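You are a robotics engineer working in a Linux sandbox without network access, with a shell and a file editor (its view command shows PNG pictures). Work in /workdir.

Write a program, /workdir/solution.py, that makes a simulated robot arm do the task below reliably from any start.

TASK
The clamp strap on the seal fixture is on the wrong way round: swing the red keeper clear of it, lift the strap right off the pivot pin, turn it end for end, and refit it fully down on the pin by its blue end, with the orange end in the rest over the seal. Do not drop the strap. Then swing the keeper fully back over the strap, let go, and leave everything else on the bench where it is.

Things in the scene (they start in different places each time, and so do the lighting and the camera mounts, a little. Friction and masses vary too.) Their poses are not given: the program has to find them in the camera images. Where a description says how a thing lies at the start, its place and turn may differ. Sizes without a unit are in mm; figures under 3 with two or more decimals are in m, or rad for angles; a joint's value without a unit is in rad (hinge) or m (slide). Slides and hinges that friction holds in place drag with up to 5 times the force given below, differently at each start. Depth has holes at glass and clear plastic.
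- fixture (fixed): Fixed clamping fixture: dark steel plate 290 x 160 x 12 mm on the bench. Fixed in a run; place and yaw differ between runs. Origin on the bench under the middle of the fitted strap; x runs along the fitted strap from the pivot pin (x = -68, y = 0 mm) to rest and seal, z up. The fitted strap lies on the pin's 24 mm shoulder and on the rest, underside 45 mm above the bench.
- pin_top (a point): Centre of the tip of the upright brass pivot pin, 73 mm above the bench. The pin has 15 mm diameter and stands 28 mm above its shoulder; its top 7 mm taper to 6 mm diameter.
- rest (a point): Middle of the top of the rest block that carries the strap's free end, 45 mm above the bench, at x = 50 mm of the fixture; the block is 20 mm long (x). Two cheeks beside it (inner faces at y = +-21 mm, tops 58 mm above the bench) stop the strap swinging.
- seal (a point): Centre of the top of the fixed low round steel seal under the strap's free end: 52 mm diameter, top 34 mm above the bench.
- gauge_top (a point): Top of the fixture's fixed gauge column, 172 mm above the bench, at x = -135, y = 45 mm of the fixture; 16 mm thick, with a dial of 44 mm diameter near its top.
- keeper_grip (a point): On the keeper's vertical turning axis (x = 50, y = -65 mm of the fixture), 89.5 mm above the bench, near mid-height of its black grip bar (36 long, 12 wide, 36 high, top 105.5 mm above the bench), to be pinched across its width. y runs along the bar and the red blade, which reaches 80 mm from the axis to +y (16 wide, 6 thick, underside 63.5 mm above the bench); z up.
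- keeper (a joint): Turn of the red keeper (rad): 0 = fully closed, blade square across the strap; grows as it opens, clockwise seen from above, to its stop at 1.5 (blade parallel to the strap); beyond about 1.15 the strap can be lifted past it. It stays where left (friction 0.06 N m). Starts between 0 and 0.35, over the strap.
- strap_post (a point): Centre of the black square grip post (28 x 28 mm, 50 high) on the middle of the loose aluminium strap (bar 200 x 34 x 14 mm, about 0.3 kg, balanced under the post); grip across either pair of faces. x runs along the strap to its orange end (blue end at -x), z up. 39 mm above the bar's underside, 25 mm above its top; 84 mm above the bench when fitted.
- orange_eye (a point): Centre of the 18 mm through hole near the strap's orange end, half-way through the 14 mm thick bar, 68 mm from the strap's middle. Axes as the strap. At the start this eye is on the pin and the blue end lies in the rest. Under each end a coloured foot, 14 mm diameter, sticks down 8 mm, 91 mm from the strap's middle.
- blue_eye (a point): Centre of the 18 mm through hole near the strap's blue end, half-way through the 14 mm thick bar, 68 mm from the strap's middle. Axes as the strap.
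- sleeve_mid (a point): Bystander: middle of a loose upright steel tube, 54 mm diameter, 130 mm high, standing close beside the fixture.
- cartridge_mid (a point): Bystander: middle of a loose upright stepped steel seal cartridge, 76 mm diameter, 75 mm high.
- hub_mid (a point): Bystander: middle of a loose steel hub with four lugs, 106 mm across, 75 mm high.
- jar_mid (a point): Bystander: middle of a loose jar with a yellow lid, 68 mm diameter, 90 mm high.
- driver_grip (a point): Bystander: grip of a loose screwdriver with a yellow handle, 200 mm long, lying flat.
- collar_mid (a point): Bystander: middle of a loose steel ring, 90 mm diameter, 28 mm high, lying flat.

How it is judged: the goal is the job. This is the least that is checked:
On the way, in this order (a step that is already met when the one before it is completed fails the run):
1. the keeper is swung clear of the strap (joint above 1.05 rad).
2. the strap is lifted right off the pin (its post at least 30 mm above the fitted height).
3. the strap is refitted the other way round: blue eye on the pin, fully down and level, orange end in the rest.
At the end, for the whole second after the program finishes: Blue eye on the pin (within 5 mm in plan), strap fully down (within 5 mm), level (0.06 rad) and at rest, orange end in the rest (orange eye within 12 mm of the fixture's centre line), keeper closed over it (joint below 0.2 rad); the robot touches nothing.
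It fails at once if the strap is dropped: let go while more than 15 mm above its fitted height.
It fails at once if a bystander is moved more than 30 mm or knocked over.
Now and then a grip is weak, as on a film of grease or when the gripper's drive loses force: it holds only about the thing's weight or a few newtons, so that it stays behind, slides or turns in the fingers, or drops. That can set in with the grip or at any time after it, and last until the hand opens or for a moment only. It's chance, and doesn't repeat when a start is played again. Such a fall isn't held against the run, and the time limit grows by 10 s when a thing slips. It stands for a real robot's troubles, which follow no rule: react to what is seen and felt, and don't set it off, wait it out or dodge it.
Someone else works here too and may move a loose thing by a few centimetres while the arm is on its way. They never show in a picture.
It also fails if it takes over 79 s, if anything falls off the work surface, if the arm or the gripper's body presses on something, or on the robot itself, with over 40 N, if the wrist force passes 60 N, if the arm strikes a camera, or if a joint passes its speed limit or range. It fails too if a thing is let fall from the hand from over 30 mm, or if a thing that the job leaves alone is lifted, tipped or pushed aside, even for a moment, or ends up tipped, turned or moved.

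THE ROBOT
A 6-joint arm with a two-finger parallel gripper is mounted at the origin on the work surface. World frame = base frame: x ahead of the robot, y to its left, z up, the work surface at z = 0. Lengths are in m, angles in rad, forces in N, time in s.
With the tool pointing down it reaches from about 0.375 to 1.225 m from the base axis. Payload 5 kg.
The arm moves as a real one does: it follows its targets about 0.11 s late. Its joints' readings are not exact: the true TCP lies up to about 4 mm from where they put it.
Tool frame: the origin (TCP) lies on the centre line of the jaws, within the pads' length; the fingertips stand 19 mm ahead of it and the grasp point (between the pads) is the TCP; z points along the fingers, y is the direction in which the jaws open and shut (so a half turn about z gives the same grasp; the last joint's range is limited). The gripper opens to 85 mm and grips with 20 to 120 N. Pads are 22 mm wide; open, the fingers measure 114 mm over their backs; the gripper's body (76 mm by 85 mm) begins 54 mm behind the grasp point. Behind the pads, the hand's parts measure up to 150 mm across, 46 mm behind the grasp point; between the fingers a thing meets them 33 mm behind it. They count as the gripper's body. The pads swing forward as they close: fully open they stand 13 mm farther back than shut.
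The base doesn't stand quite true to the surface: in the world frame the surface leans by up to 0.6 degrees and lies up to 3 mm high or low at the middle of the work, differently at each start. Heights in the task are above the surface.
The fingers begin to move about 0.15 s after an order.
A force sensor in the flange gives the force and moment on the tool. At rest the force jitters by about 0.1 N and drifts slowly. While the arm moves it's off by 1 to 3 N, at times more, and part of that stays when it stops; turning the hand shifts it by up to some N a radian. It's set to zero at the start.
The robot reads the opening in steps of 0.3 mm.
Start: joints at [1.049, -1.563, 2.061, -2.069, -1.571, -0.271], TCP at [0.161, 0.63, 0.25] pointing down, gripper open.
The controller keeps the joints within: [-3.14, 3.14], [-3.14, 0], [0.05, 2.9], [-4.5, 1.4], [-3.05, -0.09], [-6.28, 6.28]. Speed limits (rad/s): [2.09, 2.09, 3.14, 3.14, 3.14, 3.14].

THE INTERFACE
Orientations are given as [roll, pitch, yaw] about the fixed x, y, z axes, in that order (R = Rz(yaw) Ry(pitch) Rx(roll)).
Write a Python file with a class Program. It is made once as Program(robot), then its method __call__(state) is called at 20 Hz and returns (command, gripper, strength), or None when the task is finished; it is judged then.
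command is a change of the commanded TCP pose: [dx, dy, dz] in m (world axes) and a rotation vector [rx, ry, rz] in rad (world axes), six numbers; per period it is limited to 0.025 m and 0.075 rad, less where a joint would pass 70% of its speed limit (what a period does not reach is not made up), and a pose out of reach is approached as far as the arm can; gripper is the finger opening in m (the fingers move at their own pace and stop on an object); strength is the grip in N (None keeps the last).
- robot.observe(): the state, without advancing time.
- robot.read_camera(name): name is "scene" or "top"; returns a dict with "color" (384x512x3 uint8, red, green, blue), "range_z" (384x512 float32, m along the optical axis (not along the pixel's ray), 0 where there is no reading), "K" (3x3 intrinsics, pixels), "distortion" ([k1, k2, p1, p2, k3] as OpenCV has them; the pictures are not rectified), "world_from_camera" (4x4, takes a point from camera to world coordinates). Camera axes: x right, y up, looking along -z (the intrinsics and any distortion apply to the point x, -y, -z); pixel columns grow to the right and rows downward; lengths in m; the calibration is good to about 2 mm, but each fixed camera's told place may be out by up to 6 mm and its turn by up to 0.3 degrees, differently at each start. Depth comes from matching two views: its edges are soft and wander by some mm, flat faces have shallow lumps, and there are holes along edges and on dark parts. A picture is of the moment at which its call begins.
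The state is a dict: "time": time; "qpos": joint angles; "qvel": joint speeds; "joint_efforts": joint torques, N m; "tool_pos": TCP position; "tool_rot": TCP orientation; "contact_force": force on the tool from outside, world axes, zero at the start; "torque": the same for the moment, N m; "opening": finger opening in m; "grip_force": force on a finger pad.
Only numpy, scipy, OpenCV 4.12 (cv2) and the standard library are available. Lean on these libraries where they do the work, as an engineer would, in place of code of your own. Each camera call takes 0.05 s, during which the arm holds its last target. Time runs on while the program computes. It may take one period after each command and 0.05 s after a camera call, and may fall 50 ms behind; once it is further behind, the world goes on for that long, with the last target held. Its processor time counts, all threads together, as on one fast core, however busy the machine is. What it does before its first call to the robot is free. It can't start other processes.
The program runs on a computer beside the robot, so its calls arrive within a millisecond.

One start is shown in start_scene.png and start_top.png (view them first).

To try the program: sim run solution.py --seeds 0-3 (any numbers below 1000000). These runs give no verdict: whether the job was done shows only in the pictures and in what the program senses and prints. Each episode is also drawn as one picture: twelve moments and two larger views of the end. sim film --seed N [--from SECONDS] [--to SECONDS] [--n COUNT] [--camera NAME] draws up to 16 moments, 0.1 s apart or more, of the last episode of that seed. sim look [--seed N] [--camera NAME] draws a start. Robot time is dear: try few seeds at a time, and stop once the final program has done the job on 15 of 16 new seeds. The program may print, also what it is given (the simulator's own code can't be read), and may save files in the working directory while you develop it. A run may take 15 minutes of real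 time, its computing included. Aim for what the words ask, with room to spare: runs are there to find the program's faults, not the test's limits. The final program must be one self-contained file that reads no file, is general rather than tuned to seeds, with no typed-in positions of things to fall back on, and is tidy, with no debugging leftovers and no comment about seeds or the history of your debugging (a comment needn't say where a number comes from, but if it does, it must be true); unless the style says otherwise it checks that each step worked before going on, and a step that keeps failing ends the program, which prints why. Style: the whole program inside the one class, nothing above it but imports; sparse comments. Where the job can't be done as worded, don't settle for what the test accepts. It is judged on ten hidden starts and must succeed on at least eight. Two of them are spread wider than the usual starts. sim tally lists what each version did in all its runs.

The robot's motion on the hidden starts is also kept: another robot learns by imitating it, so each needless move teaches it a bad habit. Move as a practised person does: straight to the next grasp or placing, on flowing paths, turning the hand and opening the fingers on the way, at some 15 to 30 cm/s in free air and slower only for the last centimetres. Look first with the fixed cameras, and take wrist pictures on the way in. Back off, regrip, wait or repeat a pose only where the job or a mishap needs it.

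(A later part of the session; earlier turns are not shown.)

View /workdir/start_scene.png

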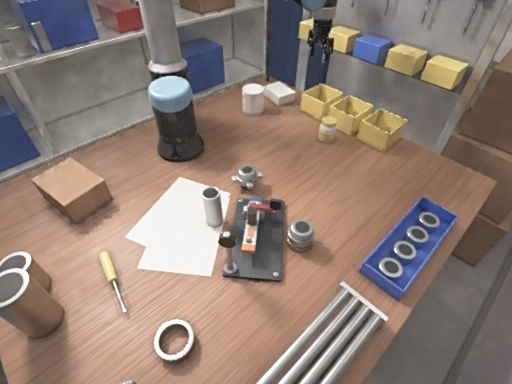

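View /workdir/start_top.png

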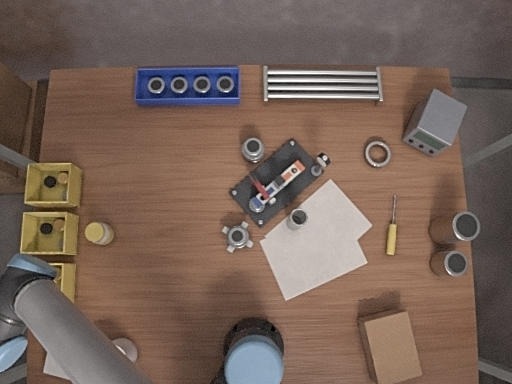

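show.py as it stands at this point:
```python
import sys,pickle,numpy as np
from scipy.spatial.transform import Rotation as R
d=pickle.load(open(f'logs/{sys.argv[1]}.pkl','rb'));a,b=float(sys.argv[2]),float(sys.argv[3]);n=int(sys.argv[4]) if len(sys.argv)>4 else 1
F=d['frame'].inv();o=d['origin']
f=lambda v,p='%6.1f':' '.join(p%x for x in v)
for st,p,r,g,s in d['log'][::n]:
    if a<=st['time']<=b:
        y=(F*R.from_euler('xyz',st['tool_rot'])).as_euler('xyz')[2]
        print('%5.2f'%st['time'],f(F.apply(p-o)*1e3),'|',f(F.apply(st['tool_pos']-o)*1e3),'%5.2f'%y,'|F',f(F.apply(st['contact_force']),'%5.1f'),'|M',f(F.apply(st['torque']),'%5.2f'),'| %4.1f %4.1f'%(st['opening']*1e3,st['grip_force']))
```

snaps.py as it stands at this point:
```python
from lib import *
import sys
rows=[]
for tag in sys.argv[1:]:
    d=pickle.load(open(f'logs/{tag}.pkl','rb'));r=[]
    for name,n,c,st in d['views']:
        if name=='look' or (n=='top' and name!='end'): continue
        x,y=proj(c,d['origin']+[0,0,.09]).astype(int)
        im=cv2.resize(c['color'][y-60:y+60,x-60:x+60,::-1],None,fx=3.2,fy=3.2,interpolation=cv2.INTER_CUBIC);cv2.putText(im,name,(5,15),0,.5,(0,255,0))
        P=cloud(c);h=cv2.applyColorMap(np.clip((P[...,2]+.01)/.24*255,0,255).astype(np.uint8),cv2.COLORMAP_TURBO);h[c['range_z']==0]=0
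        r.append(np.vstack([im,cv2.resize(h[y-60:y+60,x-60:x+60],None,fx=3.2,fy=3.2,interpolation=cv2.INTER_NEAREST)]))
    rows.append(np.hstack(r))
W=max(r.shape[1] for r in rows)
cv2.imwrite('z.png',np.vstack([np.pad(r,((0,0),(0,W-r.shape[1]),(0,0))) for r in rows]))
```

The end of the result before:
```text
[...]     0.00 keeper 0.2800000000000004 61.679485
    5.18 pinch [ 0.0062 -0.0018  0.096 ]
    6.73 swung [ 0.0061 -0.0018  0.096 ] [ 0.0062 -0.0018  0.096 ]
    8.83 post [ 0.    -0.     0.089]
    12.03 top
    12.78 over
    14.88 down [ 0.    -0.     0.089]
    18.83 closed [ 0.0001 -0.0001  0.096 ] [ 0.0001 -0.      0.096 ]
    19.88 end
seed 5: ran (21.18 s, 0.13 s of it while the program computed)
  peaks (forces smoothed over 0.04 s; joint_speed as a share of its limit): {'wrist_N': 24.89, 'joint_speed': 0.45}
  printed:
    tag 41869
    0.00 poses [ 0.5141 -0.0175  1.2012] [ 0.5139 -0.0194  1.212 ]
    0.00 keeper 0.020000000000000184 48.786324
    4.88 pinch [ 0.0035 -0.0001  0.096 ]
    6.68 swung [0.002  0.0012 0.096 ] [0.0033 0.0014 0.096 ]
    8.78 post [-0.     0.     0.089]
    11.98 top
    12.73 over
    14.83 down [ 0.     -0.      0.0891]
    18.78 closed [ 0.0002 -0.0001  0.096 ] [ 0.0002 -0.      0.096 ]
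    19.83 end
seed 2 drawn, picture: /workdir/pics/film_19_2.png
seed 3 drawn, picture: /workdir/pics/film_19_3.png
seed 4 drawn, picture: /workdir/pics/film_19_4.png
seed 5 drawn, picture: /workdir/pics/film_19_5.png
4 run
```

```bash
cd /workdir; python3 show.py 25069 3.9 6.9 1;echo; python3 show.py 25069 8 9.1 2; echo; python3 show.py 25069 12.8 15.2; echo;  python3 show.py 25069 16.4 19.1 2; python3 show.py 59000 14.3 15.1; python3 snaps.py 32034 59000 25069 41869
```

View /workdir/z.png

```text
 3.93   43.8  -63.2   96.0 |   43.6  -62.9   98.3  1.29 |F   1.0  -4.4  -0.5 |M -0.12 -0.07 -0.00 | 44.1  0.0
 3.98   43.8  -63.2   96.0 |   43.7  -63.0   96.9  1.29 |F   0.6  -4.2   0.2 |M -0.13 -0.07 -0.00 | 44.1  0.0
 4.03   43.8  -63.2   96.0 |   43.7  -63.1   96.2  1.29 |F   0.8  -4.2  -0.1 |M -0.13 -0.06 -0.01 | 44.1  0.0
 4.08   43.8  -63.2   96.0 |   43.7  -63.1   96.0  1.29 |F   0.8  -4.1   0.1 |M -0.13 -0.05 -0.01 | 44.1  0.0
 4.13   43.8  -63.2   96.0 |   43.8  -63.2   96.0  1.29 |F   0.9  -4.5   0.4 |M -0.15 -0.07 -0.01 | 38.1  0.0
 4.18   43.8  -63.2   96.0 |   43.8  -63.2   96.0  1.29 |F   0.8  -4.0   0.9 |M -0.14 -0.06 -0.00 | 36.2  0.0
 4.23   43.8  -63.2   96.0 |   43.8  -63.2   96.0  1.29 |F   1.0  -4.2   0.7 |M -0.13 -0.06 -0.01 | 34.8  0.0
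 4.28   43.8  -63.2   96.0 |   43.8  -63.2   96.0  1.29 |F   0.9  -4.5   0.5 |M -0.13 -0.07 -0.01 | 33.5  0.0
 4.33   43.8  -63.2   96.0 |   43.8  -63.2   96.0  1.29 |F   1.4  -4.0   0.4 |M -0.13 -0.06 -0.01 | 32.1  0.0
 4.38   43.8  -63.2   96.0 |   43.8  -63.2   96.0  1.29 |F   0.9  -3.8   0.4 |M -0.13 -0.06 -0.00 | 30.7  0.0
 4.43   43.8  -63.2   96.0 |   43.8  -63.2   96.0  1.29 |F   0.9  -4.2   0.7 |M -0.14 -0.06 -0.00 | 29.6  0.0
 4.48   43.8  -63.2   96.0 |   43.8  -63.2   96.0  1.29 |F   0.6  -4.1   0.6 |M -0.14 -0.06 -0.02 | 28.3  0.0
 4.53   43.8  -63.2   96.0 |   43.8  -63.2   96.0  1.29 |F   0.9  -4.2   0.6 |M -0.14 -0.07 -0.01 | 26.9  0.0
 4.58   43.8  -63.2   96.0 |   43.8  -63.2   96.0  1.29 |F   0.7  -4.1   0.7 |M -0.14 -0.06 -0.01 | 25.6  0.0
 4.63   46.7  -64.1   96.0 |   44.1  -63.3   96.1  1.29 |F   8.0  -6.3  -2.4 |M -0.67 -1.89 -0.06 | 24.5  3.5
 4.68   49.6  -64.9   96.0 |   44.6  -63.4   96.2  1.29 |F  12.1  -8.3  -5.7 |M -1.14 -3.09 -0.10 | 23.1  6.0
 4.73   50.4  -65.1   96.0 |   45.6  -63.7   96.2  1.29 |F   2.3  -4.0   0.2 |M -0.04 -0.43 -0.01 | 21.8  0.7
 4.78   50.4  -65.1   96.0 |   47.1  -64.2   96.1  1.29 |F   0.2  -4.3   1.2 |M -0.14 -0.06 -0.01 | 20.4  0.0
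 4.83   50.4  -65.1   96.0 |   48.7  -64.7   96.1  1.29 |F   1.5  -4.6   0.8 |M -0.15 -0.12 -0.01 | 19.0  0.0
 4.88   50.4  -65.1   96.0 |   49.7  -64.9   96.0  1.29 |F   0.8  -4.0   0.3 |M -0.14 -0.10 -0.01 | 18.0  0.0
 4.93   50.4  -65.1   96.0 |   50.1  -65.1   96.0  1.29 |F   1.0  -4.1   0.7 |M -0.14 -0.08 -0.00 | 16.6  0.0
 4.98   50.4  -65.1   96.0 |   50.3  -65.1   96.0  1.29 |F   0.6  -3.9   0.4 |M -0.12 -0.06 -0.01 | 15.2  0.0
 5.03   50.4  -65.1   96.0 |   50.4  -65.1   96.0  1.29 |F   0.7  -3.9   0.2 |M -0.13 -0.06 -0.01 | 13.9  0.0
 5.08   49.7  -64.9   96.0 |   50.3  -65.1   96.0  1.29 |F  -2.7  -2.4   2.1 |M  0.26  0.99 -0.06 | 12.8  2.0
 5.13   50.0  -65.0   96.0 |   50.1  -65.1   96.0  1.29 |F  -3.0  -1.2   4.6 |M  0.63  1.01 -0.23 | 12.0 19.4
 5.18   50.0  -65.1   96.0 |   50.0  -65.1   96.0  1.29 |F   1.0  -4.4  -0.0 |M -0.21 -0.13 -0.23 | 12.0 19.3
 5.23   50.0  -65.1   96.0 |   50.0  -65.1   96.1  1.29 |F   0.4  -3.8   1.4 |M  0.07  0.02 -0.14 | 11.2 53.3
 5.28   50.0  -65.1   96.0 |   50.0  -65.1   96.1  1.29 |F   0.1  -2.9   2.6 |M  0.19  0.11 -0.08 | 11.2 53.3
 5.33   50.0  -65.1   96.0 |   50.0  -65.1   96.1  1.29 |F   0.2  -3.4   2.7 |M  0.22  0.14  0.11 | 11.2 53.2
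 5.38   50.0  -65.1   96.0 |   50.0  -65.1   96.1  1.28 |F  -0.1  -2.4   2.4 |M  0.20  0.15  0.23 | 11.2 53.2
 5.43   50.0  -65.1   96.0 |   50.0  -65.1   96.1  1.26 |F   0.1  -1.9   2.2 |M  0.19  0.15  0.23 | 11.2 53.1
 5.48   49.9  -65.1   96.0 |   50.0  -65.1   96.1  1.23 |F  -0.1  -3.4   2.1 |M  0.18  0.16  0.23 | 11.2 53.2
 5.53   49.9  -65.1   96.0 |   50.0  -65.1   96.1  1.20 |F   0.0  -2.8   1.4 |M  0.18  0.14  0.24 | 11.2 53.2
 5.58   49.9  -65.1   96.0 |   50.0  -65.1   96.1  1.15 |F   1.3  -2.3   3.2 |M  0.17  0.11  0.24 | 11.2 53.2
 5.63   49.9  -65.1   96.0 |   50.0  -65.1   96.1  1.10 |F   0.7  -2.5   2.5 |M  0.16  0.12  0.25 | 11.2 53.2
 5.68   49.9  -65.1   96.0 |   50.0  -65.1   96.1  1.05 |F   0.4  -2.4   2.9 |M  0.16  0.14  0.25 | 11.2 53.2
 5.73   49.9  -65.1   96.0 |   50.0  -65.1   96.1  0.99 |F  -0.1  -3.0   3.0 |M  0.18  0.17  0.24 | 11.2 53.2
 5.78   49.9  -65.1   96.0 |   50.0  -65.1   96.1  0.94 |F  -0.5  -1.7   3.2 |M  0.22  0.18  0.25 | 11.2 53.2
 5.83   49.9  -65.1   96.0 |   50.0  -65.1   96.1  0.88 |F  -1.1  -1.8   2.8 |M  0.24  0.21  0.25 | 11.2 53.2
 5.88   49.9  -65.1   96.0 |   50.0  -65.1   96.1  0.83 |F  -1.5  -0.5   2.4 |M  0.26  0.25  0.25 | 11.2 53.2
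 5.93   49.9  -65.0   96.0 |   50.0  -65.1   96.1  0.77 |F  -0.9  -0.6   2.0 |M  0.27  0.23  0.25 | 11.2 53.2
 5.98   49.9  -65.0   96.0 |   50.0  -65.1   96.1  0.72 |F  -0.6  -1.1   2.4 |M  0.27  0.22  0.25 | 11.2 53.1
 6.03   49.9  -65.1   96.0 |   50.0  -65.1   96.1  0.66 |F  -0.4  -1.2   2.0 |M  0.26  0.21  0.25 | 11.2 53.1
 6.08   49.9  -65.0   96.0 |   50.0  -65.1   96.1  0.61 |F  -0.3   0.1   2.7 |M  0.27  0.22  0.25 | 11.2 53.1
 6.13   49.9  -65.0   96.0 |   49.9  -65.1   96.1  0.55 |F   0.4   0.5   1.6 |M  0.31  0.22  0.24 | 11.2 53.1
 6.18   49.9  -65.0   96.0 |   49.9  -65.1   96.1  0.50 |F  -0.0   0.5   2.5 |M  0.30  0.22  0.25 | 11.2 53.1
 6.23   49.9  -65.0   96.0 |   49.9  -65.1   96.1  0.44 |F   0.1   0.5   2.3 |M  0.30  0.21  0.25 | 11.2 53.1
 6.28   49.9  -65.0   96.0 |   49.9  -65.1   96.1  0.39 |F  -1.0   1.6   2.5 |M  0.33  0.22  0.25 | 11.2 53.1
 6.33   49.9  -65.0   96.0 |   49.9  -65.1   96.1  0.33 |F  -0.4   2.1   2.3 |M  0.35  0.22  0.25 | 11.2 53.1
 6.38   49.9  -65.0   96.0 |   49.9  -65.1   96.1  0.28 |F   0.7   0.3   2.2 |M  0.38  0.24  0.23 | 11.2 53.1
 6.43   49.9  -65.0   96.0 |   49.9  -65.1   96.1  0.24 |F  -0.1   1.8   1.4 |M  0.41  0.23  0.23 | 11.2 53.1
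 6.48   49.9  -65.0   96.0 |   49.9  -65.1   96.1  0.20 |F   0.3   2.0   2.2 |M  0.42  0.22  0.23 | 11.2 53.1
 6.53   49.9  -65.0   96.0 |   49.9  -65.1   96.1  0.18 |F   1.1   1.2   2.1 |M  0.39  0.20  0.22 | 11.2 53.1
 6.58   49.9  -65.0   96.0 |   50.0  -65.1   96.1  0.17 |F   0.7   2.1   2.3 |M  0.41  0.21  0.22 | 11.2 53.1
 6.63   49.9  -65.0   96.0 |   50.0  -65.1   96.1  0.16 |F   0.5   1.5   2.6 |M  0.40  0.22  0.22 | 11.2 53.1
 6.68   49.9  -65.0   96.0 |   50.0  -65.1   96.1  0.15 |F   0.6   1.8   2.5 |M  0.40  0.21  0.21 | 11.2 53.1
 6.73   49.9  -65.0   96.0 |   50.0  -65.1   96.1  0.15 |F   1.2   1.5   2.3 |M  0.40  0.21  0.22 | 11.2 53.1
 6.78   49.9  -65.0   96.0 |   50.0  -65.1   96.1  0.15 |F   0.8   1.7   2.6 |M  0.40  0.20  0.22 | 11.2 53.1
 6.83   49.9  -65.0   96.0 |   50.0  -65.1   96.1  0.15 |F   0.8   1.5   2.3 |M  0.40  0.20  0.21 | 11.2 53.1
 6.88   49.9  -65.0   96.0 |   50.0  -65.1   96.1  0.15 |F   1.0   1.3   2.5 |M  0.40  0.20  0.22 | 11.2 53.1

 8.03   -0.1    0.0   97.9 |    0.0   -0.3  122.5  0.00 |F   2.3   2.3   1.8 |M  0.07 -0.07 -0.01 | 50.0  0.0
 8.13   -0.0    0.0   90.1 |   -0.1   -0.0  106.3  0.00 |F   0.9   1.7  -0.9 |M  0.05 -0.07 -0.00 | 50.0  0.0
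 8.23    0.0   -0.0   89.0 |   -0.1    0.2   94.7 -0.00 |F   1.8   1.4  -0.2 |M  0.07 -0.07 -0.01 | 50.0  0.0
 8.33    0.0   -0.0   89.0 |   -0.1    0.2   90.0 -0.00 |F   2.0   2.8   0.0 |M  0.08 -0.07 -0.01 | 50.0  0.0
 8.43    0.0   -0.0   89.0 |   -0.0    0.1   89.1 -0.00 |F   1.7   2.0   0.4 |M  0.06 -0.08 -0.01 | 50.0  0.0
 8.53    0.0   -0.0   89.0 |   -0.0    0.0   89.0 -0.00 |F   1.5   1.9   0.5 |M  0.05 -0.07 -0.01 | 36.7  0.0
 8.63    0.0   -0.0   89.0 |   -0.0    0.0   89.0 -0.00 |F   1.3   2.1   0.5 |M  0.07 -0.07 -0.00 | 31.6  0.0
 8.73    0.0   -0.0   89.0 |    0.0   -0.1   89.1 -0.00 |F   1.6   1.3   0.3 |M -0.13 -0.07 -0.02 | 28.8  0.4
 8.83    0.0   -0.0   89.2 |    0.0   -0.1   89.1 -0.00 |F   1.4   2.3   2.4 |M  0.10 -0.04 -0.08 | 27.7 20.0
 8.98    0.0   -0.0   93.9 |    0.0   -0.1   89.2 -0.00 |F   1.5   1.5  -2.4 |M -0.07 -0.10 -0.00 | 27.5 41.6
 9.08    0.0   -0.0  108.2 |   -0.1    0.4   91.2 -0.00 |F   1.5   2.0  -4.1 |M  0.06 -0.07 -0.00 | 27.5 41.4

12.88    0.0   -0.0  121.0 |   -0.2    0.5  123.1  3.14 |F   9.5  -4.7  -3.2 |M -0.13 -0.32 -0.10 | 27.5 41.4
12.93    0.0   -0.0  120.0 |   -0.1    0.3  122.4  3.14 |F   8.8  -4.6  -2.7 |M -0.14 -0.32 -0.10 | 27.5 41.4
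12.98    0.0   -0.0  119.0 |   -0.1    0.3  121.7  3.14 |F   9.4  -4.9  -2.2 |M -0.15 -0.32 -0.11 | 27.5 41.4
13.03    0.0   -0.0  118.0 |   -0.1    0.2  120.8 -3.14 |F   9.5  -4.6  -2.7 |M -0.13 -0.31 -0.10 | 27.5 41.4
13.08    0.0   -0.0  117.0 |   -0.1    0.2  119.8  3.14 |F   9.4  -4.2  -2.9 |M -0.13 -0.31 -0.10 | 27.5 41.4
13.13    0.0   -0.0  116.0 |   -0.1    0.3  118.8 -3.14 |F   8.8  -4.9  -3.3 |M -0.13 -0.32 -0.10 | 27.5 41.4
13.18    0.0   -0.0  115.0 |   -0.1    0.2  117.8 -3.14 |F   9.5  -5.2  -2.9 |M -0.13 -0.33 -0.10 | 27.5 41.4
13.23    0.0   -0.0  114.0 |   -0.1    0.3  116.8  3.14 |F   9.5  -4.5  -2.9 |M -0.13 -0.32 -0.10 | 27.5 41.4
13.28    0.0   -0.0  113.0 |   -0.1    0.2  115.8  3.14 |F   9.8  -4.2  -2.4 |M -0.13 -0.32 -0.10 | 27.5 41.4
13.33    0.0   -0.0  112.0 |   -0.1    0.2  114.8  3.14 |F   9.0  -3.7  -2.6 |M -0.13 -0.33 -0.11 | 27.5 41.4
13.38    0.0   -0.0  111.0 |   -0.1    0.3  113.8  3.14 |F   9.4  -3.7  -2.8 |M -0.13 -0.33 -0.11 | 27.5 41.4
13.43    0.0   -0.0  110.0 |   -0.1    0.2  112.8  3.14 |F  10.0  -4.2  -3.1 |M -0.13 -0.32 -0.10 | 27.5 41.4
13.48    0.0   -0.0  109.0 |   -0.1    0.3  111.8  3.14 |F   9.2  -4.4  -3.1 |M -0.14 -0.32 -0.10 | 27.5 41.4
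13.53    0.0   -0.0  108.0 |   -0.1    0.2  110.8  3.14 |F   9.1  -4.6  -3.4 |M -0.13 -0.32 -0.10 | 27.5 41.4
13.58    0.0   -0.0  107.0 |   -0.1    0.2  109.8  3.14 |F   9.5  -4.3  -3.0 |M -0.13 -0.31 -0.10 | 27.5 41.4
13.63    0.0   -0.0  106.0 |   -0.1    0.2  108.8  3.14 |F   9.4  -4.4  -2.9 |M -0.13 -0.33 -0.10 | 27.5 41.4
13.68    0.0   -0.0  105.0 |   -0.1    0.2  107.8  3.14 |F   9.6  -3.9  -2.8 |M -0.13 -0.33 -0.10 | 27.5 41.4
13.73    0.0   -0.0  104.0 |   -0.1    0.2  106.8  3.14 |F   9.2  -4.7  -3.0 |M -0.14 -0.32 -0.10 | 27.5 41.4
13.78    0.0   -0.0  103.0 |   -0.1    0.3  105.8  3.14 |F   9.0  -4.5  -2.9 |M -0.13 -0.32 -0.10 | 27.5 41.4
13.83    0.0   -0.0  102.0 |   -0.1    0.2  104.8  3.14 |F   9.5  -4.9  -2.8 |M -0.15 -0.32 -0.11 | 27.5 41.4
13.88    0.0   -0.0  101.0 |   -0.1    0.3  103.8  3.14 |F   9.3  -4.6  -2.8 |M -0.14 -0.32 -0.10 | 27.5 41.4
13.93    0.0   -0.0  100.0 |   -0.1    0.2  102.8  3.14 |F   9.4  -4.6  -2.9 |M -0.14 -0.32 -0.10 | 27.5 41.4
13.98    0.0   -0.0   99.0 |   -0.1    0.3  101.8  3.14 |F   9.3  -4.5  -2.2 |M -0.14 -0.32 -0.10 | 27.5 41.4
14.03    0.0   -0.0   98.0 |   -0.1    0.2  100.8  3.14 |F   9.1  -4.7  -2.5 |M -0.14 -0.32 -0.11 | 27.5 41.4
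14.08    0.0   -0.0   97.0 |   -0.1    0.3   99.8  3.14 |F  10.1  -4.9  -2.9 |M -0.14 -0.32 -0.10 | 27.5 41.4
14.13    0.0   -0.0   96.0 |   -0.1    0.3   98.8 -3.14 |F   9.6  -4.6  -2.6 |M -0.14 -0.31 -0.10 | 27.5 41.4
14.18    0.0   -0.0   95.0 |   -0.1    0.3   97.8 -3.14 |F   9.0  -4.7  -2.8 |M -0.14 -0.32 -0.11 | 27.5 41.4
14.23    0.0   -0.0   94.0 |   -0.1    0.3   96.8  3.14 |F   9.3  -4.6  -2.6 |M -0.13 -0.32 -0.10 | 27.5 41.4
14.28    0.0   -0.0   93.0 |   -0.1    0.2   95.8 -3.14 |F   9.0  -4.8  -3.2 |M -0.14 -0.31 -0.11 | 27.5 41.4
14.33    0.0   -0.0   92.0 |   -0.1    0.2   94.8 -3.14 |F   8.8  -4.5  -3.6 |M -0.14 -0.31 -0.11 | 27.5 41.4
14.38    0.0   -0.0   91.0 |   -0.1    0.3   93.8 -3.14 |F   9.1  -4.5  -2.6 |M -0.13 -0.32 -0.10 | 27.5 41.4
14.43    0.0   -0.0   90.0 |   -0.1    0.2   92.8  3.14 |F   9.1  -5.2  -2.6 |M -0.14 -0.32 -0.10 | 27.5 41.4
14.48    0.0   -0.0   89.0 |   -0.1    0.3   91.8 -3.14 |F   9.3  -5.1  -2.5 |M -0.14 -0.32 -0.11 | 27.5 41.4
14.53    0.0   -0.0   88.0 |   -0.1    0.3   90.8  3.14 |F   9.3  -5.1  -1.9 |M -0.13 -0.32 -0.10 | 27.5 41.4
14.58    0.0   -0.0   87.0 |   -0.1    0.2   89.8  3.14 |F   9.4  -4.9  -2.2 |M -0.14 -0.31 -0.10 | 27.5 41.4
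14.63    0.0   -0.0   89.0 |   -0.0    0.1   89.0  3.14 |F   4.3   2.7  25.3 |M  2.28  0.49  0.04 | 27.5 44.8
14.68    0.0   -0.0   89.0 |    0.2   -0.6   89.0 -3.14 |F   5.8   3.0  29.7 |M  2.56  0.28  0.06 | 27.5 45.3
14.73    0.0   -0.0   89.0 |    0.3   -0.7   89.1 -3.14 |F   9.3  -3.4   9.3 |M  0.39 -0.68  0.03 | 27.5 42.8
14.78    0.0   -0.0   89.0 |    0.2   -0.5   89.2  3.14 |F  10.0  -6.2   3.0 |M -0.46 -0.93 -0.18 | 27.5 42.2
14.83    0.0   -0.0   89.0 |    0.2   -0.4   89.2  3.14 |F   9.7  -5.9   2.8 |M -0.43 -0.84 -0.17 | 27.5 42.2
14.88    0.0   -0.0   89.0 |    0.2   -0.3   89.3  3.14 |F  10.1  -6.0   2.3 |M -0.44 -0.81 -0.17 | 27.5 42.1
14.98    0.0   -0.0   89.0 |    0.1   -0.3   89.2  3.14 |F  10.0  -6.4   2.1 |M -0.46 -0.83 -0.17 | 27.5 42.1
15.03    0.0   -0.0   89.0 |    0.1   -0.3   89.2  3.14 |F  10.2  -5.7   2.3 |M -0.47 -0.84 -0.18 | 27.5 42.1
15.08    0.0   -0.0   89.0 |    0.1   -0.3   89.2  3.14 |F   9.7  -6.4   2.4 |M -0.47 -0.84 -0.18 | 27.5 42.1
15.13   -0.0    0.0   89.3 |    0.1   -0.1   89.1  3.14 |F   9.4  -5.0   0.1 |M -0.14 -0.30 -0.11 | 33.5  0.0
15.18   -0.0    0.0   91.6 |    0.0   -0.0   89.0  3.14 |F   8.7  -4.8   0.3 |M -0.14 -0.31 -0.10 | 40.8  0.0

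16.43   50.0  -65.0   96.0 |   49.9  -64.8  101.2 -2.99 |F   9.7  -3.7  -0.4 |M -0.12 -0.33 -0.11 | 44.1  0.0
16.53   50.0  -65.0   96.0 |   49.9  -64.8   96.8 -2.99 |F   9.5  -4.4  -0.2 |M -0.13 -0.34 -0.11 | 44.1  0.0
16.63   50.0  -65.0   96.0 |   50.0  -64.9   96.0 -2.99 |F  10.1  -4.4   0.4 |M -0.12 -0.34 -0.11 | 44.1  0.0
16.73   50.0  -65.0   96.0 |   50.0  -65.0   96.0 -2.99 |F   9.8  -3.9   0.4 |M -0.12 -0.34 -0.11 | 30.7  0.0
16.83   50.0  -65.0   96.0 |   50.0  -65.0   96.0 -2.99 |F   9.8  -4.5   0.4 |M -0.12 -0.34 -0.11 | 16.3  0.0
16.93   50.0  -65.0   96.0 |   50.0  -65.0   96.0 -2.99 |F   9.9  -4.2   0.7 |M -0.13 -0.33 -0.11 | 12.8  0.0
17.03   50.0  -65.0   96.0 |   50.0  -65.0   96.1 -2.99 |F   9.6  -4.5   1.6 |M  0.04 -0.27 -0.22 | 11.7 22.8
17.13   50.0  -65.0   96.0 |   50.0  -65.1   96.1 -2.99 |F   8.9  -3.2   3.4 |M  0.36 -0.14 -0.30 | 11.2 52.7
17.23   50.0  -65.0   96.0 |   50.0  -65.1   96.1 -2.98 |F   9.2  -3.5   3.4 |M  0.32 -0.16 -0.35 | 11.2 52.7
17.33   50.0  -65.1   96.0 |   50.0  -65.1   96.1 -2.93 |F  10.0  -2.7   3.3 |M  0.31 -0.19 -0.35 | 11.2 52.6
17.43   50.0  -65.1   96.0 |   50.0  -65.1   96.1 -2.85 |F   8.8  -2.4   2.9 |M  0.34 -0.17 -0.37 | 11.2 52.7
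17.53   50.0  -65.1   96.0 |   50.0  -65.1   96.1 -2.75 |F  10.1  -0.5   4.0 |M  0.39 -0.18 -0.36 | 11.2 52.7
17.63   50.0  -65.1   96.0 |   50.0  -65.1   96.1 -2.64 |F   8.5  -2.2   3.1 |M  0.38 -0.19 -0.36 | 11.2 52.7
17.73   50.0  -65.1   96.0 |   50.0  -65.1   96.1 -2.53 |F  10.2  -1.9   3.6 |M  0.36 -0.21 -0.36 | 11.2 52.7
17.83   50.0  -65.1   96.0 |   50.0  -65.1   96.1 -2.42 |F   8.7  -0.4   4.0 |M  0.37 -0.24 -0.36 | 11.2 52.7
17.93   50.1  -65.1   96.0 |   50.0  -65.1   96.1 -2.31 |F  10.4   1.0   3.4 |M  0.39 -0.26 -0.37 | 11.2 52.7
18.03   50.1  -65.1   96.0 |   50.1  -65.1   96.1 -2.20 |F   9.3   0.8   4.0 |M  0.41 -0.25 -0.36 | 11.2 52.7
18.13   50.1  -65.1   96.0 |   50.1  -65.1   96.1 -2.09 |F   9.5   1.3   3.5 |M  0.41 -0.25 -0.36 | 11.2 52.7
18.23   50.1  -65.1   96.0 |   50.1  -65.1   96.1 -1.98 |F   9.6   0.9   2.4 |M  0.40 -0.26 -0.36 | 11.2 52.7
18.33   50.1  -65.1   96.0 |   50.1  -65.1   96.1 -1.87 |F   8.8   1.7   1.4 |M  0.43 -0.25 -0.35 | 11.2 52.7
18.43   50.1  -65.1   96.0 |   50.1  -65.1   96.1 -1.76 |F   8.0   3.6   3.4 |M  0.44 -0.24 -0.35 | 11.2 52.7
18.53   50.1  -65.1   96.0 |   50.1  -65.1   96.1 -1.66 |F   8.1   2.2   3.1 |M  0.46 -0.25 -0.34 | 11.2 52.7
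18.63   50.1  -65.1   96.0 |   50.1  -65.1   96.1 -1.60 |F   8.0   3.7   3.5 |M  0.47 -0.23 -0.32 | 11.2 52.6
18.73   50.1  -65.1   96.0 |   50.1  -65.1   96.1 -1.57 |F   7.6   3.4   2.8 |M  0.46 -0.22 -0.32 | 11.2 52.6
18.83   50.1  -65.1   96.0 |   50.1  -65.1   96.1 -1.56 |F   7.7   3.7   3.5 |M  0.52 -0.23 -0.54 | 11.2 52.9
18.93   50.1  -65.1   96.0 |   50.1  -65.1   96.1 -1.56 |F   7.5   3.7   3.3 |M  0.53 -0.24 -0.60 | 11.2 53.0
19.03   50.1  -65.1   96.2 |   50.1  -65.1   96.0 -1.56 |F   8.4   2.6   1.1 |M  0.09 -0.28 -0.10 | 17.1  0.0
14.32    0.0    0.0   93.0 |    0.2    0.2   95.8 -0.00 |F   0.3   0.7  -3.9 |M  0.03 -0.04  0.01 | 27.5 40.9
14.37    0.0    0.0   92.0 |    0.2    0.2   94.8  0.00 |F   0.3   0.3  -3.9 |M  0.02 -0.04  0.00 | 27.5 40.9
14.42    0.0    0.0   91.0 |    0.2    0.2   93.8 -0.00 |F   0.3   0.7  -3.6 |M  0.03 -0.04  0.00 | 27.5 40.9
14.47    0.0    0.0   90.0 |    0.2    0.2   92.8 -0.00 |F   0.5   0.7  -3.9 |M  0.03 -0.04  0.01 | 27.5 40.9
14.52    0.0    0.0   89.0 |    0.2    0.2   91.8  0.00 |F   0.6   1.0  -3.9 |M  0.03 -0.04  0.01 | 27.5 40.9
14.57    0.0    0.0   88.0 |    0.2    0.2   90.8 -0.00 |F   0.2   0.8  -4.3 |M  0.02 -0.04  0.01 | 27.5 40.9
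14.62    0.0    0.0   89.9 |    0.1    0.2   89.9 -0.00 |F  -0.9   2.2   5.5 |M  0.52 -0.16  0.07 | 27.5 42.0
14.67    0.0    0.0   89.9 |   -0.2   -0.1   89.4 -0.00 |F  -0.3   1.1   6.6 |M  0.27 -0.38  0.06 | 27.5 42.1
14.72    0.0    0.0   89.9 |   -0.2   -0.2   89.4 -0.00 |F   1.3   2.1   4.5 |M  0.38 -0.66  0.05 | 27.5 41.8
14.77    0.0    0.0   89.9 |   -0.1   -0.1   89.6 -0.00 |F   0.7   0.9  -0.4 |M -0.12 -0.33 -0.03 | 27.5 41.1
14.82    0.0    0.0   89.9 |    0.0   -0.0   89.7 -0.00 |F   0.3   0.8  -2.0 |M -0.11 -0.11 -0.02 | 27.5 40.9
14.87    0.0    0.0   89.9 |    0.0    0.0   89.7 -0.00 |F  -0.1   1.0  -2.3 |M -0.09 -0.08 -0.01 | 27.5 40.9
14.97    0.0    0.0   89.9 |    0.1    0.1   89.7 -0.00 |F   0.3   0.8  -2.3 |M -0.07 -0.06 -0.01 | 27.5 40.9
15.02    0.0    0.0   89.9 |    0.1    0.1   89.7 -0.00 |F   0.0   0.8  -2.5 |M -0.08 -0.06 -0.01 | 27.5 40.9
15.07    0.0    0.0   89.9 |    0.1    0.1   89.7 -0.00 |F   0.2   0.6  -2.5 |M -0.09 -0.05 -0.02 | 27.5 40.9
```

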